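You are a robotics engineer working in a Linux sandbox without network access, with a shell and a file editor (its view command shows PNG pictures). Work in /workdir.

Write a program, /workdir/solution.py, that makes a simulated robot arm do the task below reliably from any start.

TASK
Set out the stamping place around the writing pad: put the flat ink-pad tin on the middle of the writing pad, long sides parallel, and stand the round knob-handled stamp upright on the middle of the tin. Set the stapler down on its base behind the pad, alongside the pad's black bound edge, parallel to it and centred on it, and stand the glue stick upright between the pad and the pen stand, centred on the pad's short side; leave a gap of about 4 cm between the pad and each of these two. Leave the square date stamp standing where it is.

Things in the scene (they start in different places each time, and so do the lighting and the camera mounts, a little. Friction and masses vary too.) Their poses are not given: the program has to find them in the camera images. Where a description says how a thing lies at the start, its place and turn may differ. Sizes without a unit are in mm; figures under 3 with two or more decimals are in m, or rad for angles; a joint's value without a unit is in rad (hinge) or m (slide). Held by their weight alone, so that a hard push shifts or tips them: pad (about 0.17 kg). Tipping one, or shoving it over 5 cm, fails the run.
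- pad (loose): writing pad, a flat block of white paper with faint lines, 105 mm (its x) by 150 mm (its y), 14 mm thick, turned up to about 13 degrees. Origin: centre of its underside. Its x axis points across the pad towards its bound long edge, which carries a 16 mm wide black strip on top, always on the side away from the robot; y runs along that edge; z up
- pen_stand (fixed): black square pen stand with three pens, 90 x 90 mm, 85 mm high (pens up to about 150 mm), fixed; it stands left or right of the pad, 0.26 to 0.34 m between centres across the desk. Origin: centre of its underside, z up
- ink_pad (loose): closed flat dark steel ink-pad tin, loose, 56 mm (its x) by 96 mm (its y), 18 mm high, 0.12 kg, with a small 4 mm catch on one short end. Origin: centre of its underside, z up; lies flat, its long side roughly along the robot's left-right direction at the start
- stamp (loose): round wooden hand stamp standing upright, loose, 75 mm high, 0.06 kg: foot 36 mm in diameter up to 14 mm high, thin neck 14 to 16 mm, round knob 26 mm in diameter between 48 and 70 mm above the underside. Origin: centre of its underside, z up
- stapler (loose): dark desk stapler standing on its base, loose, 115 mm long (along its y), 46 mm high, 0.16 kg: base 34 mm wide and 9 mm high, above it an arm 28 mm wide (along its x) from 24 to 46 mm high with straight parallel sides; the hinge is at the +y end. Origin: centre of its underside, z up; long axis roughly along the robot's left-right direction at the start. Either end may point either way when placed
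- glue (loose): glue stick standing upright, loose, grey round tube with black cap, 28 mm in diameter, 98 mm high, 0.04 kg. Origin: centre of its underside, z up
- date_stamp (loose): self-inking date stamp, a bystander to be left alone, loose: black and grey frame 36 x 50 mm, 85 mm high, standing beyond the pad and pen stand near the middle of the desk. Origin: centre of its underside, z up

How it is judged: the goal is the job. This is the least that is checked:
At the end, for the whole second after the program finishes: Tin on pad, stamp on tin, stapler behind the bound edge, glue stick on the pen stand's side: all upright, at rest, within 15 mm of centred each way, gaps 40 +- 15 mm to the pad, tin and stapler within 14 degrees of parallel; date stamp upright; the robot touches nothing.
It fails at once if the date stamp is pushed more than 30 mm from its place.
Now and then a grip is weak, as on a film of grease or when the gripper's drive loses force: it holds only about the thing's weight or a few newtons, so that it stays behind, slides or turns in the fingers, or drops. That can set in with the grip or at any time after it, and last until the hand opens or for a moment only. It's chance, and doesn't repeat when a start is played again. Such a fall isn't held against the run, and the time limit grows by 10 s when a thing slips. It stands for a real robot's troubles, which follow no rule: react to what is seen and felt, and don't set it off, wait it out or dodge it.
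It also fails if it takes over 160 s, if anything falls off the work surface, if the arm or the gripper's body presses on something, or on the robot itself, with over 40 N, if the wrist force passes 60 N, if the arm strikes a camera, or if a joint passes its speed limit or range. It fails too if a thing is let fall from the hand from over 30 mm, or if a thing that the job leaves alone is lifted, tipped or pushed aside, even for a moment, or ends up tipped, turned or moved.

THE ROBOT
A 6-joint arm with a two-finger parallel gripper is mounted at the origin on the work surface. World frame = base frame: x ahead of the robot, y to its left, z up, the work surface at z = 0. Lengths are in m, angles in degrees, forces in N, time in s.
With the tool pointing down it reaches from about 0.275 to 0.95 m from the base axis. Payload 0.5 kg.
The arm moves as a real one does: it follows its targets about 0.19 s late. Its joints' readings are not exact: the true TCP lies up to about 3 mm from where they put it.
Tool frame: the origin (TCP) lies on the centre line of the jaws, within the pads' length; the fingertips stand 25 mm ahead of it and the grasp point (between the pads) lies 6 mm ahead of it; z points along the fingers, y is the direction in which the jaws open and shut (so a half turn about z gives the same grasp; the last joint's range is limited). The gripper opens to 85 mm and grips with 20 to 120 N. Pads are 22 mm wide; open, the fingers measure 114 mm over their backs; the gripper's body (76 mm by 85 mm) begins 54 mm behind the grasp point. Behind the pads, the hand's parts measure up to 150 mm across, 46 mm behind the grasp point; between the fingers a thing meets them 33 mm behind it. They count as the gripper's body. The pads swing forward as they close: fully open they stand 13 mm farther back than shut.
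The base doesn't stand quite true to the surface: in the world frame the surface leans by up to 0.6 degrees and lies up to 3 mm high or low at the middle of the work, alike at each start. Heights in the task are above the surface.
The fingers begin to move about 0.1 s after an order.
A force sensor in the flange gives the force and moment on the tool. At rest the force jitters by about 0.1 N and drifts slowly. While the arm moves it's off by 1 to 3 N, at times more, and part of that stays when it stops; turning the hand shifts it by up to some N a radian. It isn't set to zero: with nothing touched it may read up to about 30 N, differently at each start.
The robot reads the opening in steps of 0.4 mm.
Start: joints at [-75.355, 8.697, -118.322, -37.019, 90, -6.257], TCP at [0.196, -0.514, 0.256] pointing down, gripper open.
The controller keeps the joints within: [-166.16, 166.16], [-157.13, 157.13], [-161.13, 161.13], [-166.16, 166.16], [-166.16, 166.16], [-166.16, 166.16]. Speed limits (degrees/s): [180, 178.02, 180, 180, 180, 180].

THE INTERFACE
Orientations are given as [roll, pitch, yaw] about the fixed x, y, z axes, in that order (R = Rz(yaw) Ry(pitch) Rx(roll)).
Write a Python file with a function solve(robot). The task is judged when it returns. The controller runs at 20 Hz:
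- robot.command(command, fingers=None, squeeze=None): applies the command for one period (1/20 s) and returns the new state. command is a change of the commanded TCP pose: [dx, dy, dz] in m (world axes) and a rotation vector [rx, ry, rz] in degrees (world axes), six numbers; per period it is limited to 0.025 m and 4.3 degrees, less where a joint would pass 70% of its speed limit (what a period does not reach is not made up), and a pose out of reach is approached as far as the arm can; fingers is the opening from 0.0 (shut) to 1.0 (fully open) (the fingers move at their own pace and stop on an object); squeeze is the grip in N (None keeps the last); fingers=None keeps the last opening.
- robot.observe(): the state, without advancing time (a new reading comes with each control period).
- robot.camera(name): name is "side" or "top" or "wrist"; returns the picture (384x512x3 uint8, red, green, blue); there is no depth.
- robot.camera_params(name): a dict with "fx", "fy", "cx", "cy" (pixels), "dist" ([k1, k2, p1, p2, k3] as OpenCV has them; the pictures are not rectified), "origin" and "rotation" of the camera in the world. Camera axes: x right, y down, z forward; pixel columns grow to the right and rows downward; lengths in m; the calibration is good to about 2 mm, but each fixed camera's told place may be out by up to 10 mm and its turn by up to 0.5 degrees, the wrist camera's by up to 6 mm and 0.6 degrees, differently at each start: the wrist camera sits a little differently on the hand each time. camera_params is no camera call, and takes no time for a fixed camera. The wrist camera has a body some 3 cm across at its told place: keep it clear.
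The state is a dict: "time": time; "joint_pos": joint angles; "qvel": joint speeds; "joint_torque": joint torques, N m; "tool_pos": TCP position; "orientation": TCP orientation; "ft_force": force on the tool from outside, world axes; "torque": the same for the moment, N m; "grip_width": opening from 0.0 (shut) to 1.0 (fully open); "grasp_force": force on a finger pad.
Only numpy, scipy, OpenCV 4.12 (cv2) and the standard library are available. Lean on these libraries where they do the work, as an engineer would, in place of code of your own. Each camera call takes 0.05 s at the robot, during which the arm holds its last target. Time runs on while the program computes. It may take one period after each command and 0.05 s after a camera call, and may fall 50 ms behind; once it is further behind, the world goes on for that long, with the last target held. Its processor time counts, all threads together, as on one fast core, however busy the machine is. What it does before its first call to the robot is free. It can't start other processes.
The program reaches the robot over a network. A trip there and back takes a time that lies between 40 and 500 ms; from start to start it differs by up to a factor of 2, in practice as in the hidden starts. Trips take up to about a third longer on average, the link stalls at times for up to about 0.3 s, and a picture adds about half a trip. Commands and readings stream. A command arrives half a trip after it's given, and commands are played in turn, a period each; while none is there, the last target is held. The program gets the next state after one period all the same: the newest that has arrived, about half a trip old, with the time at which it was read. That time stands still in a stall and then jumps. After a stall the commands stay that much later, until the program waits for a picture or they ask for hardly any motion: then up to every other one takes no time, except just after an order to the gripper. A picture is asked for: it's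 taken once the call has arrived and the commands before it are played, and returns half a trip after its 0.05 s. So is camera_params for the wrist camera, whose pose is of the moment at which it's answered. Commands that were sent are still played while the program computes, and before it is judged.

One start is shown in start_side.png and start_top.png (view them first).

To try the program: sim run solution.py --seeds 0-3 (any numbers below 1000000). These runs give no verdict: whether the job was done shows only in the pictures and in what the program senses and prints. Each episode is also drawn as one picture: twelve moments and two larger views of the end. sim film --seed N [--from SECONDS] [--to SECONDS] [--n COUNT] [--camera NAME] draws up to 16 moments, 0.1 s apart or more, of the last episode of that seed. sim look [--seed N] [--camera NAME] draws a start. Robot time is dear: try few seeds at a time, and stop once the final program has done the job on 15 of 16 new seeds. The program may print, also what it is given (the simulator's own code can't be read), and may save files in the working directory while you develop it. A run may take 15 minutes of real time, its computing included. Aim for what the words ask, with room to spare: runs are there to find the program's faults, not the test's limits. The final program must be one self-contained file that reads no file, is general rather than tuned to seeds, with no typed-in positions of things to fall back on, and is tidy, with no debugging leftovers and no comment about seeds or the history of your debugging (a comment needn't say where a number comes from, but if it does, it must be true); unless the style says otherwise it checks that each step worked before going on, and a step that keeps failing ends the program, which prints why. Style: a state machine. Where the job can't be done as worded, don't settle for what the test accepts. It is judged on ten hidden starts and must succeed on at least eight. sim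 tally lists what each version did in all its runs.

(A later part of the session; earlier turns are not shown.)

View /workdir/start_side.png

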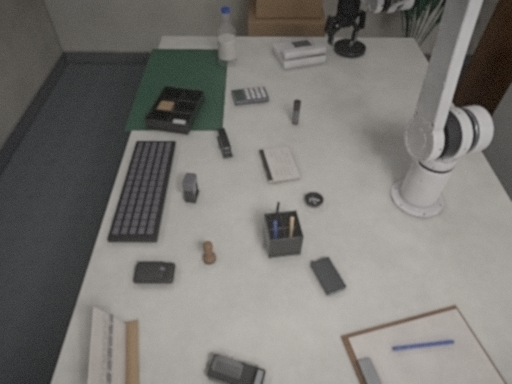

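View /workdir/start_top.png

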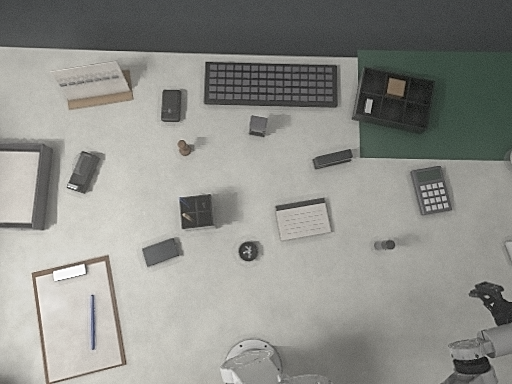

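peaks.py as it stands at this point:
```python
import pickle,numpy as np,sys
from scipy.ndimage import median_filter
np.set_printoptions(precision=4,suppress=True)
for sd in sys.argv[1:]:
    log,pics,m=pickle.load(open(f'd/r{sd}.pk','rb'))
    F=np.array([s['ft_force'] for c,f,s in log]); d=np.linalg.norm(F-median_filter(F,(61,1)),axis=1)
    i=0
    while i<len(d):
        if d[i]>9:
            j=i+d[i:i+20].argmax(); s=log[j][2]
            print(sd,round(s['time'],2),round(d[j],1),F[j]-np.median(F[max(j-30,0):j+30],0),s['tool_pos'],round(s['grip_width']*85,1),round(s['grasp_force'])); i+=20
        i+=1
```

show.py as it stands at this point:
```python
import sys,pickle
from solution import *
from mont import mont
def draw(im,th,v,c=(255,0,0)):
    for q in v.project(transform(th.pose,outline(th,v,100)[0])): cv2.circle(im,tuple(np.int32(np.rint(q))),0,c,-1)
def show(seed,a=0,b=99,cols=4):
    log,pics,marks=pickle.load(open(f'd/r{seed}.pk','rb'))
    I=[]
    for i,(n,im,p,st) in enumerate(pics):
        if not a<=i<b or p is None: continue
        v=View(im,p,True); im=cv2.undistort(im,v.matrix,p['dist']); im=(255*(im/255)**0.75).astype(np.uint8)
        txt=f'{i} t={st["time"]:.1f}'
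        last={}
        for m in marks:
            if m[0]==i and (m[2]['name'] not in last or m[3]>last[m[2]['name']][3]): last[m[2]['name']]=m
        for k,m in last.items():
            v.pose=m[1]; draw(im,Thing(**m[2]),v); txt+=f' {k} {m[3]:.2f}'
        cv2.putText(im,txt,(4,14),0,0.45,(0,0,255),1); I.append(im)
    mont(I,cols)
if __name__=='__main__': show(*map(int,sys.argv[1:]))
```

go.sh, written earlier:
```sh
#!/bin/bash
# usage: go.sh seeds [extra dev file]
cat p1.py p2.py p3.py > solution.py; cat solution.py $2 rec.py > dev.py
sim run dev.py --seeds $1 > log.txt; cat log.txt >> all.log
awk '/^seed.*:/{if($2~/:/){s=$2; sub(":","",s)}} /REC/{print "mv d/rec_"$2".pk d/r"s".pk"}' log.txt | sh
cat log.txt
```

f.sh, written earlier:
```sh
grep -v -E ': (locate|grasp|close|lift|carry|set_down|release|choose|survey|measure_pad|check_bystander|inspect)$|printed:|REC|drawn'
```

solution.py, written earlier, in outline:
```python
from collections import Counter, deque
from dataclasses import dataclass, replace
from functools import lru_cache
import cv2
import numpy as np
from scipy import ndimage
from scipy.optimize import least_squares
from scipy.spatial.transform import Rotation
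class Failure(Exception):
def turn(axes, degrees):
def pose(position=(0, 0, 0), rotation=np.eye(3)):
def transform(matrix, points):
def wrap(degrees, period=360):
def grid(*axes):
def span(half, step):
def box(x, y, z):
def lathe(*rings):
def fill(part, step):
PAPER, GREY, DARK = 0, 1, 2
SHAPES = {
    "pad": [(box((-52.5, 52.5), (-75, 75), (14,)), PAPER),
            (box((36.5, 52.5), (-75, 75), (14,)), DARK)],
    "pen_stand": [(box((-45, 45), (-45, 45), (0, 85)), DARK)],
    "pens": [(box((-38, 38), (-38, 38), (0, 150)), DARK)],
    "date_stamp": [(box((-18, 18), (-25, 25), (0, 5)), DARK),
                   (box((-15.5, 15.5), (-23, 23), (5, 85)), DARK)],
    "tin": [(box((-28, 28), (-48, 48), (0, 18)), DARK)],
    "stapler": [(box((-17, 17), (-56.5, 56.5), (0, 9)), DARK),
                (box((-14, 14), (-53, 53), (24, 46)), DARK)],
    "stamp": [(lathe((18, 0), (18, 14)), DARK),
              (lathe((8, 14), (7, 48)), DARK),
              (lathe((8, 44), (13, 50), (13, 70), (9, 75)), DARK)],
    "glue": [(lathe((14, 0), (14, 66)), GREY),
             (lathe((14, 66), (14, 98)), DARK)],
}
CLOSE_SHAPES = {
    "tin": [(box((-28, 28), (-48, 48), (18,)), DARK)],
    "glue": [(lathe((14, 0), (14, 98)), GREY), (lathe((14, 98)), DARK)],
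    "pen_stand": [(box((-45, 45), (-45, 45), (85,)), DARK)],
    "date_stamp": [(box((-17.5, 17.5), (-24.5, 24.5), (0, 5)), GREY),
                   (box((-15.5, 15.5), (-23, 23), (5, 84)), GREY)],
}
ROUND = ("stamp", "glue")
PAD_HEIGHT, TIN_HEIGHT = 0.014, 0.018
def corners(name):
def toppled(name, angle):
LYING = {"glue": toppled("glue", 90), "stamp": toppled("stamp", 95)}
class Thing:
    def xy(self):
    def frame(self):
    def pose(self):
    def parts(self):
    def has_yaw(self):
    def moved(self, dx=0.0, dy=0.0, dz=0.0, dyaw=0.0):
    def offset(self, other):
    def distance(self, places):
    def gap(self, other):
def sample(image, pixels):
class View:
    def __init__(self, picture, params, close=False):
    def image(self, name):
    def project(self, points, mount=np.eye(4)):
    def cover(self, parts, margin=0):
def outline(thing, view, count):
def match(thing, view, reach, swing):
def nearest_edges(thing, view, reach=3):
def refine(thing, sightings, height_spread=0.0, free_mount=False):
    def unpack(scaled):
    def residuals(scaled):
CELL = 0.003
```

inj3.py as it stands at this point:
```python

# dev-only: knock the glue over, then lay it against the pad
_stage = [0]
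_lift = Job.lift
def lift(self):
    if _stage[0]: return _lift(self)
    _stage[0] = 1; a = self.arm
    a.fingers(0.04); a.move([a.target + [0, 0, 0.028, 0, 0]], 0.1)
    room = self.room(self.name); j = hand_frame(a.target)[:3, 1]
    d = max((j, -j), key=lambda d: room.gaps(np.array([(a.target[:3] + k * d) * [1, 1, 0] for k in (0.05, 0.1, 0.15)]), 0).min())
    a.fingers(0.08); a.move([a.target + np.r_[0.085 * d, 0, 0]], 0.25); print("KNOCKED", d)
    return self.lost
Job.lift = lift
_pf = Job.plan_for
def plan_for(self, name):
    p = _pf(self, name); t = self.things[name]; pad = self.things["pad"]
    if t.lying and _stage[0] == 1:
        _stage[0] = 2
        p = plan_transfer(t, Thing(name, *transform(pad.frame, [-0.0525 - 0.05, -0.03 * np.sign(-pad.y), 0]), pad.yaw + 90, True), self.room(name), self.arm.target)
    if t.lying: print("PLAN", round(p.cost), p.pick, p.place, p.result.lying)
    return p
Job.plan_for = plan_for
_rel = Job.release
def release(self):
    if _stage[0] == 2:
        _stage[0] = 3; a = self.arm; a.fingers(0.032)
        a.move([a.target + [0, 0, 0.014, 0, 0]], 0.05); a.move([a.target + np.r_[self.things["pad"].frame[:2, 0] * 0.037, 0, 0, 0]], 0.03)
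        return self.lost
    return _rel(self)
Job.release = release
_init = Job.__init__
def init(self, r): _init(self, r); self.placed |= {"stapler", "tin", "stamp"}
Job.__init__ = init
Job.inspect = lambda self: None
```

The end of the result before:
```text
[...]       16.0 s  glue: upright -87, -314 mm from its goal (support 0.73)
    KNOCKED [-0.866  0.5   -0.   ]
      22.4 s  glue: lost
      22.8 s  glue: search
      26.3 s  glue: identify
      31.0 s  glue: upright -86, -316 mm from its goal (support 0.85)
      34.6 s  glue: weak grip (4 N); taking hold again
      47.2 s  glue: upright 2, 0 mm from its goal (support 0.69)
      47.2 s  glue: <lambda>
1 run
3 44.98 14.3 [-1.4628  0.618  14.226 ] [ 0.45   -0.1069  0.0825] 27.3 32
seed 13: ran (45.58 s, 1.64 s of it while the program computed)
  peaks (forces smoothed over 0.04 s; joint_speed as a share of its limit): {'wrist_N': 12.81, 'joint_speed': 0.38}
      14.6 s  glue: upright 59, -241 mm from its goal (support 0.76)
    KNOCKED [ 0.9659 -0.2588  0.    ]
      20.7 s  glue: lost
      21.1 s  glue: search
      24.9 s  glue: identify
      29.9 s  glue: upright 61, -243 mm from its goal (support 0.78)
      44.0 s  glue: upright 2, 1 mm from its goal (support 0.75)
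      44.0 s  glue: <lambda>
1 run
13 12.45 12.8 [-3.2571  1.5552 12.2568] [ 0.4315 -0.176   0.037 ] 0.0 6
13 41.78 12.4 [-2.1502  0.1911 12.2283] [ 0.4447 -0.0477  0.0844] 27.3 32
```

```bash
cd /workdir; sed -i 's/0, 0, 0.028, 0, 0/0, 0, 0.008, 0, 0/; s/0.085 \* d, 0, 0\]\], 0.25/0.07 * d, 0, 0]], 0.25/' inj3.py; ./go.sh 3 inj3.py | sh f.sh;  python3 peaks.py 3;  ./go.sh 13 inj3.py | sh f.sh;  python3 peaks.py 13; python3 show.py 3 7 32 5
```

View /workdir/m.png

```text
seed 3: ran (112.27 s, 2.63 s of it while the program computed)
  peaks (forces smoothed over 0.04 s; joint_speed as a share of its limit): {'wrist_N': 32.98, 'joint_speed': 0.43}
      15.0 s  glue: upright -87, -314 mm from its goal (support 0.73)
    KNOCKED [-0.866  0.5   -0.   ]
      21.0 s  glue: lost
      21.4 s  glue: search
      25.0 s  glue: identify
      31.0 s  glue: not seen here (support 0.35)
      31.0 s  glue: identify
      34.1 s  glue: not seen here (support 0.25)
      34.1 s  glue: identify
      37.8 s  glue: lying -145, -283 mm from its goal (support 0.64)
    PLAN 19 [  0.2923  -0.3823   0.0198 -31.1726   0.    ] [  0.3533  -0.2558   0.0198 -87.3169   0.    ] True
      46.0 s  glue: weak grip (3 N); taking hold again
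      47.1 s  glue: weak grip (3 N); taking hold again
      59.6 s  glue: lost
      59.9 s  glue: search
      62.9 s  glue: identify
      68.7 s  glue: lying -62, -166 mm from its goal (support 0.66)
    PLAN 232 [  0.3878  -0.2582   0.0198 -92.1425   0.    ] [   0.3124   -0.2626    0.0198 -132.0185    0.    ] True
      86.0 s  glue: lying -143, -167 mm from its goal (support 0.64)
    PLAN 7 [   0.3249   -0.2513    0.0222 -131.1935  -45.    ] [   0.4413   -0.1137    0.0755 -135.       45.    ] False
     110.6 s  glue: upright -1, -1 mm from its goal (support 0.72)
     110.6 s  glue: <lambda>
1 run
3 44.19 33.2 [-10.4372  14.1582  28.1383] [ 0.2926 -0.3829  0.0203] 52.1 14
3 56.73 10.7 [-1.0574 -0.1817 10.6163] [ 0.3544 -0.2572  0.0281] 26.6 31
3 74.86 11.0 [-1.8302  1.1667 10.8331] [ 0.3886 -0.2593  0.0332] 52.1 5
3 83.13 17.5 [-1.0779  3.1292 17.1569] [ 0.3138 -0.2646  0.0419] 24.1 33
3 93.17 18.5 [-1.9169  8.9245 16.0611] [ 0.3279 -0.2488  0.0198] 52.1 8
seed 13: ran (105.7 s, 3.24 s of it while the program computed)
  peaks (forces smoothed over 0.04 s; joint_speed as a share of its limit): {'wrist_N': 12.8, 'joint_speed': 0.38}
      14.5 s  glue: upright 60, -241 mm from its goal (support 0.76)
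    KNOCKED [ 0.9659 -0.2588  0.    ]
      20.3 s  glue: lost
      20.7 s  glue: search
      24.7 s  glue: identify
      30.2 s  glue: lying 122, -261 mm from its goal (support 0.62)
    PLAN 22 [  0.5787  -0.3118   0.0203 -17.5649   0.    ] [ 0.3274 -0.1811  0.0203 84.3261  0.    ] True
      50.8 s  glue: lost
      51.1 s  glue: search
      55.2 s  glue: identify
      61.4 s  glue: lying -82, -153 mm from its goal (support 0.59)
    PLAN 231 [  0.3634  -0.1856   0.0203 -95.6851   0.    ] [   0.5002   -0.3426    0.0203 -125.7355    0.    ] True
      79.2 s  glue: lying 51, -308 mm from its goal (support 0.74)
    PLAN 3 [   0.5112   -0.3311    0.0227 -125.8371  -45.    ] [   0.4384   -0.0562    0.076  -120.       45.    ] False
     104.1 s  glue: upright -0, -2 mm from its goal (support 0.77)
     104.1 s  glue: <lambda>
1 run
13 12.46 12.6 [-2.8999  1.7176 12.1521] [ 0.4315 -0.176   0.037 ] 0.0 6
13 36.99 12.7 [-6.5417  3.6331 10.2864] [ 0.5789 -0.3123  0.0174] 52.1 5
13 47.96 12.1 [-1.1574  0.7077 12.0053] [ 0.3281 -0.1819  0.0287] 26.6 32
13 67.8 12.6 [-2.979   2.1257 12.0867] [ 0.3639 -0.1863  0.0338] 52.1 6
13 76.49 9.7 [-1.3455  1.3639  9.4713] [ 0.5015 -0.3441  0.0394] 24.1 31
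13 86.68 11.5 [-3.3646  5.653   9.4192] [ 0.514  -0.3282  0.0173] 52.1 5
```

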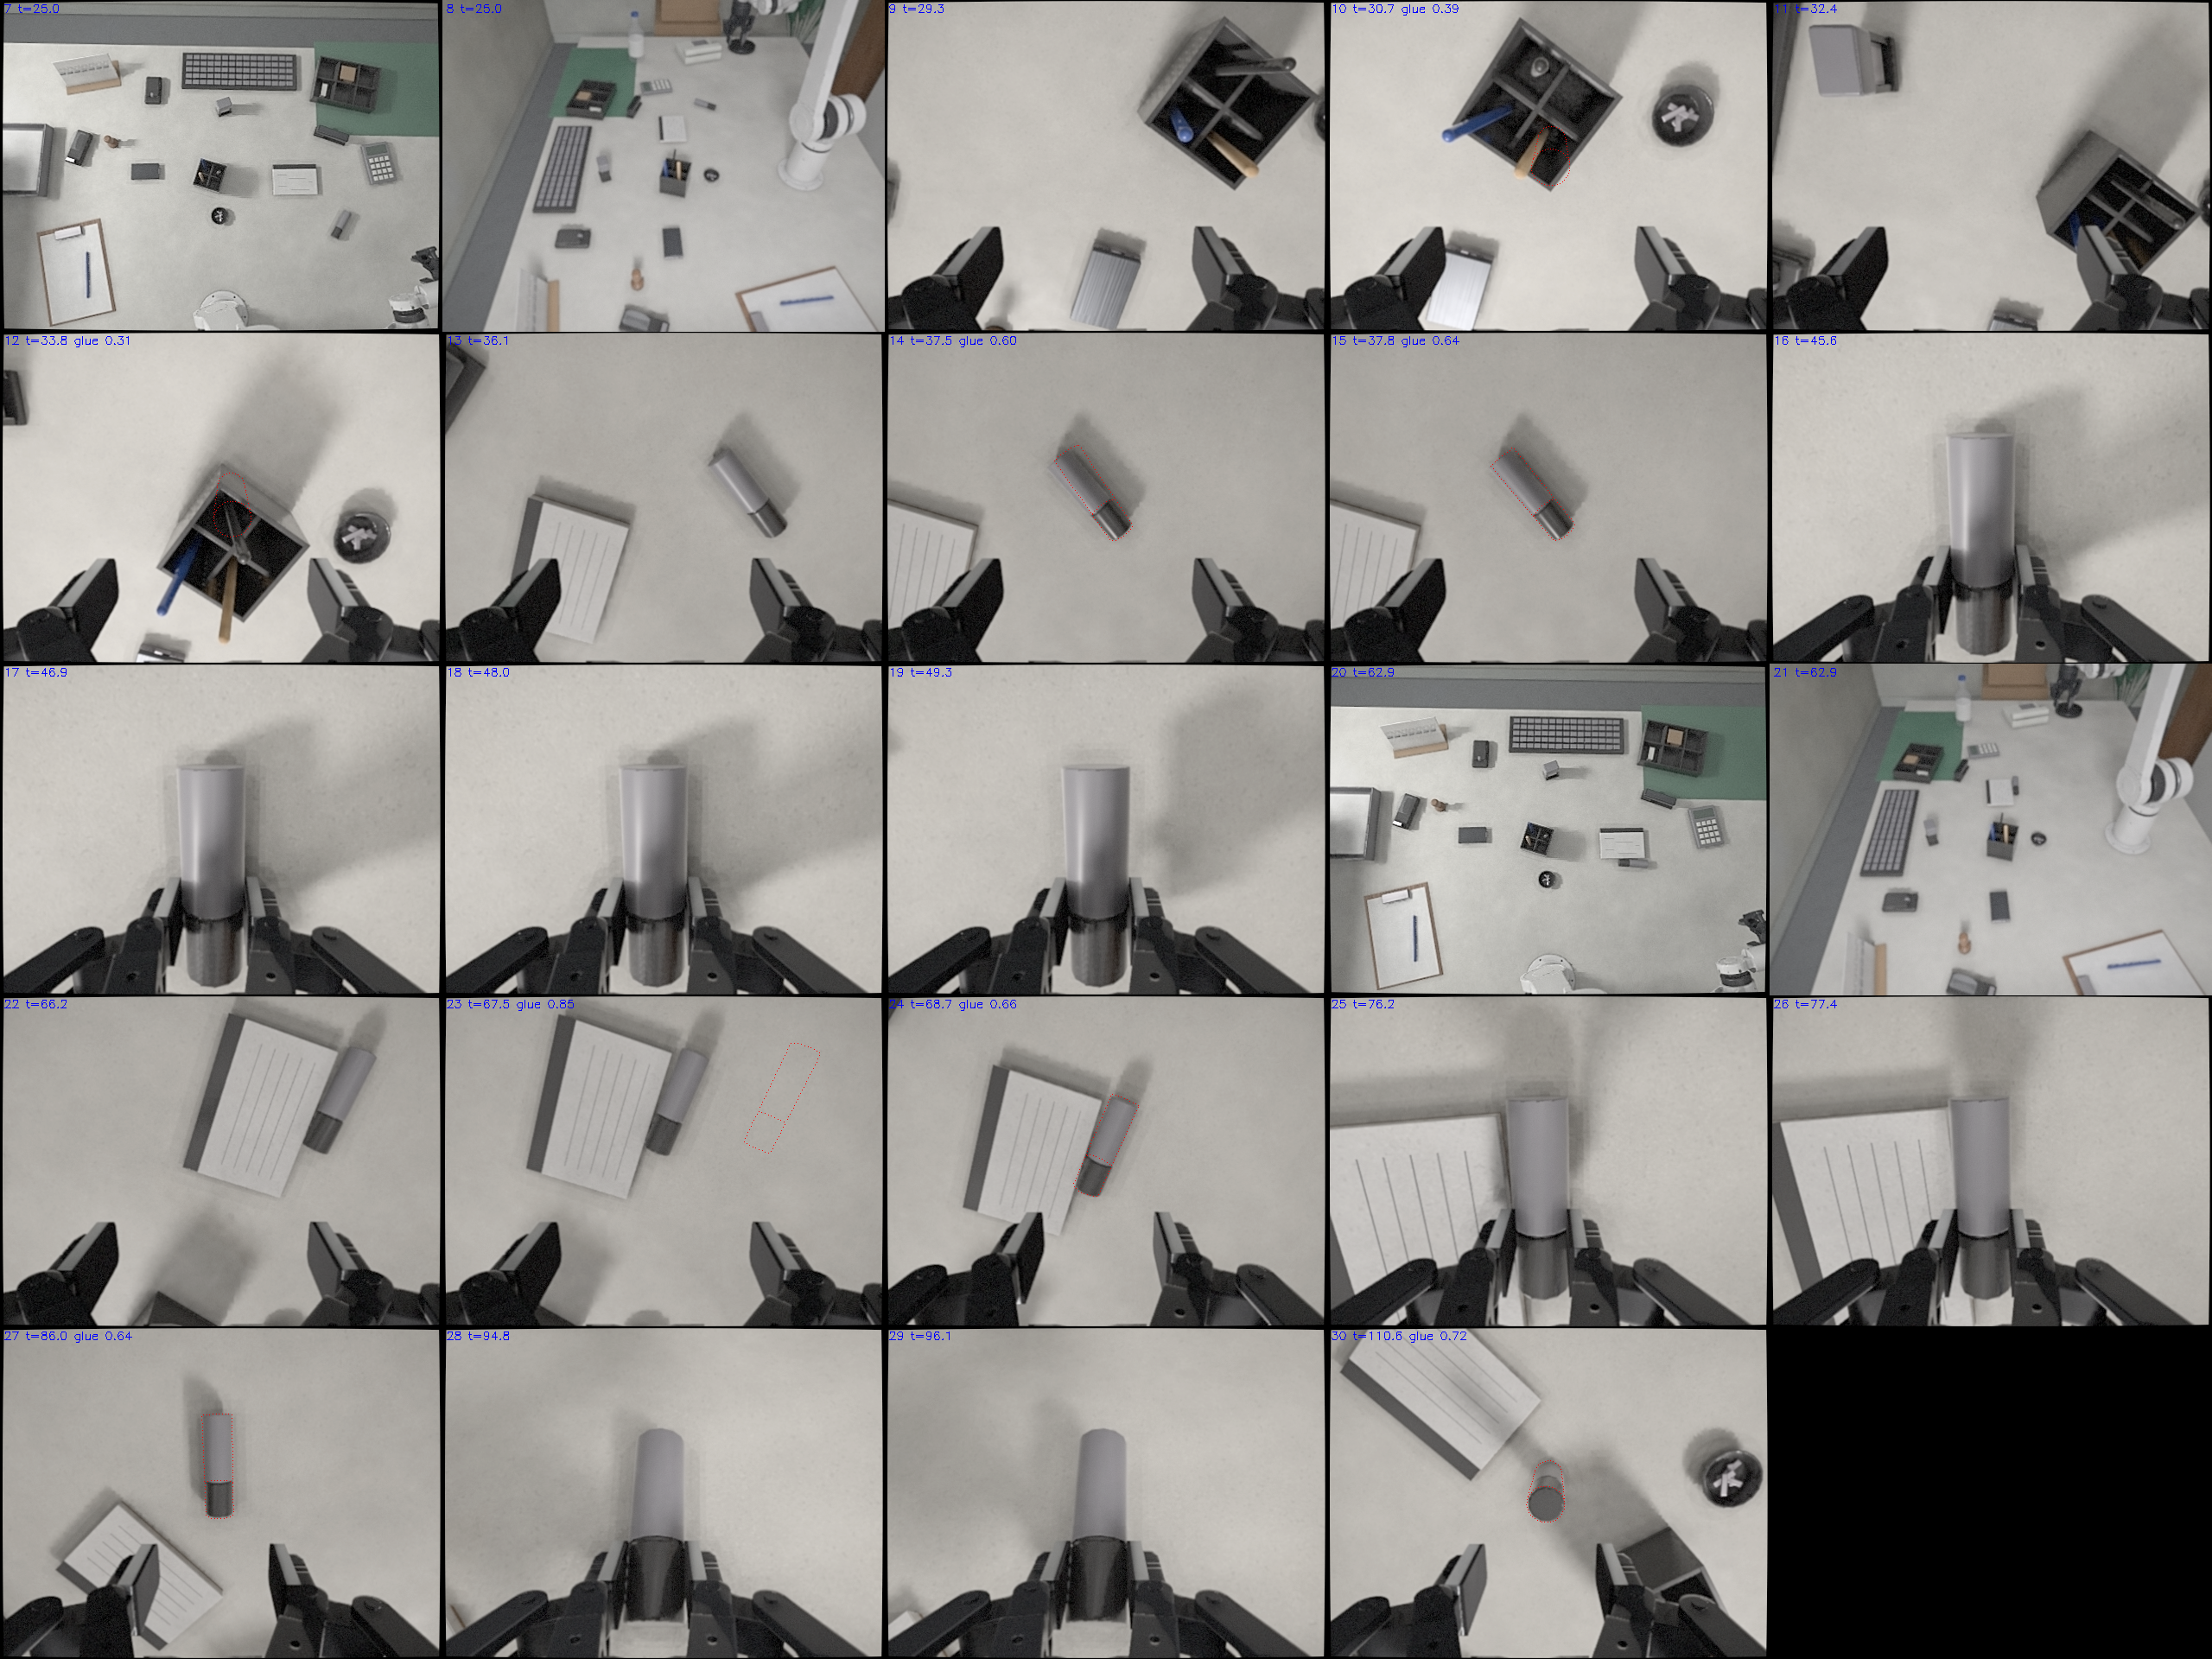

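```bash
cd /workdir; mkdir -p L; for s in $(seq 100 171); do for c in top side; do f=$(sim look --seed $s --camera $c | awk '{print $2}'); mv $f L/${c}_$s.png; done; done
cat > t6.py <<'E'
from show import *
import solution as S
ref=pickle.load(open('d/s3.pk','rb'))
def params(c,im):
    # recover the camera's turn from the static clutter (dev only)
    sift=cv2.SIFT_create(contrastThreshold=0.02); g=lambda a:cv2.resize(cv2.cvtColor(a,cv2.COLOR_RGB2GRAY),None,fx=2,fy=2)
    k1,d1=sift.detectAndCompute(g(ref[c][0]),None);k2,d2=sift.detectAndCompute(g(im),None)
    m=[a for a,b in cv2.BFMatcher().knnMatch(d1,d2,k=2) if a.distance<.75*b.distance]
    v=View(*ref[c]); p=ref[c][1]
    a=np.array([k1[x.queryIdx].pt for x in m])/2; b=np.array([k2[x.trainIdx].pt for x in m])/2
    r=np.c_[cv2.undistortPoints(a[:,None],v.matrix,p['dist'])[:,0],np.ones(len(a))]@v.pose[:3,:3].T
    P=v.pose[:3,3]+r*((0.015-v.pose[2,3])/r[:,2])[:,None]
    ok=(P[:,0]<.93)&(P[:,0]>-.1)&(abs(P[:,1])<.8)
    W=np.linalg.inv(v.pose)
    _,rv,tv,inl=cv2.solvePnPRansac(P[ok],b[ok],v.matrix,p['dist'],cv2.Rodrigues(W[:3,:3])[0],W[:3,3].copy()[:,None],True,500,2.0)
    T=np.linalg.inv(pose(tv.ravel(),cv2.Rodrigues(rv)[0]))
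    return dict(p,origin=T[:3,3],rotation=Rotation.from_matrix(T[:3,:3]).as_euler('xyz',degrees=True))
def one(i):
    d={}
    for c in ('top','side'):
        im=cv2.imread(f'L/{c}_{i}.png')[:,:,::-1].copy(); d[c]=(im,params(c,im))
    T=View(*d['top']);Sd=View(*d['side'])
    f,dark=find_all(T,Sd)
    im=cv2.undistort(d['top'][0],T.matrix,d['top'][1]['dist'])
    for (n,c),col in zip(f.items(),[(255,0,0),(0,255,0),(0,0,255),(255,255,0),(0,255,255),(255,0,255),(255,128,0)]): draw(im,c[0],T,col)
    im=im[80:300,50:470].copy(); cv2.putText(im,str(i),(4,14),0,0.5,(0,0,255),1)
    j=Job.__new__(Job); j.things={n:c[0] for n,c in f.items()}
    cl=ndimage.binary_opening(plan_view(T, dark, 0.02) > 0.9, iterations=2); j.clutter_distance=ndimage.distance_transform_edt(~cl)*CELL
    out=[]
    for n in GRIPS:
        g=j.goal(n) if n!='stamp' else Thing('stamp',*j.things['pad'].xy,0.032)
        r=j.room(n);p=plan_transfer(j.things[n],g,r,np.array([.5,0,.2,75,0]))
        gp=lambda h,l:r.gaps(transform(hand_frame(h),hand_points(GRIPS[n].opening)),l)
        a,b=gp(p.pick,0),gp(p.place,g.z)
        if min(a.min(),b.min())<0.008 or p.cost>100: out.append(f'{n} {p.cost:.0f} c{a[0]*1e3:.0f} {a[1:].min()*1e3:.0f}/{b[0]*1e3:.0f} {b[1:].min()*1e3:.0f}')
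    gap=j.asked('stapler').gap(j.things['date_stamp'])
    if out or gap<0.015: print(i,' | '.join(out),'date gap %.0f -> %.0f'%(1e3*gap,1e3*j.goal('stapler').gap(j.things['date_stamp'])),flush=True)
    return im
if __name__=='__main__':
    from multiprocessing import Pool
    I=Pool(4).map(one,range(100,172))
    mont(I[:36],5);mont(I[36:],5,'m2.png')
E
OMP_NUM_THREADS=1 python3 t6.py | sort
```

View /workdir/m.png

View /workdir/m2.png

```text
101 stapler 1025 c52 130/118 19 date gap 155 -> 155
107 stapler 31 c7 69/100 19 date gap 49 -> 49
118 stapler 39 c0 83/177 19 date gap 174 -> 174
121 stamp 230 c88 1/138 121 date gap 149 -> 149
127 stapler 1027 c68 55/74 20 date gap 161 -> 161
137 stapler 242 c153 206/39 0 date gap 151 -> 151
138 stapler 1039 c171 47/61 10 date gap 92 -> 92
148 tin 23 c7 214/125 87 date gap 43 -> 43
155 stapler 1019 c64 36/78 18 date gap 60 -> 60
156 stapler 38 c76 122/80 4 date gap 0 -> 8
157 stapler 1025 c85 71/111 19 date gap 126 -> 126
164 tin 21 c51 8/126 157 date gap 199 -> 199
165 stapler 239 c110 86/99 0 date gap 169 -> 169
167 stapler 1013 c62 57/152 19 date gap 123 -> 123
multiprocessing.pool.RemoteTraceback: 
"""
Traceback (most recent call last):
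  File "/workdir/t6.py", line 23, in one
    f,dark=find_all(T,Sd)
           ~~~~~~~~^^^^^^
  File "/workdir/solution.py", line 414, in find_all
    raise Failure(f"no {name} is seen on the desk")
solution.Failure: no pad is seen on the desk
"""

The above exception was the direct cause of the following exception:

Traceback (most recent call last):
  File "/workdir/t6.py", line 41, in <module>
    I=Pool(4).map(one,range(100,172))
solution.Failure: no pad is seen on the desk
```

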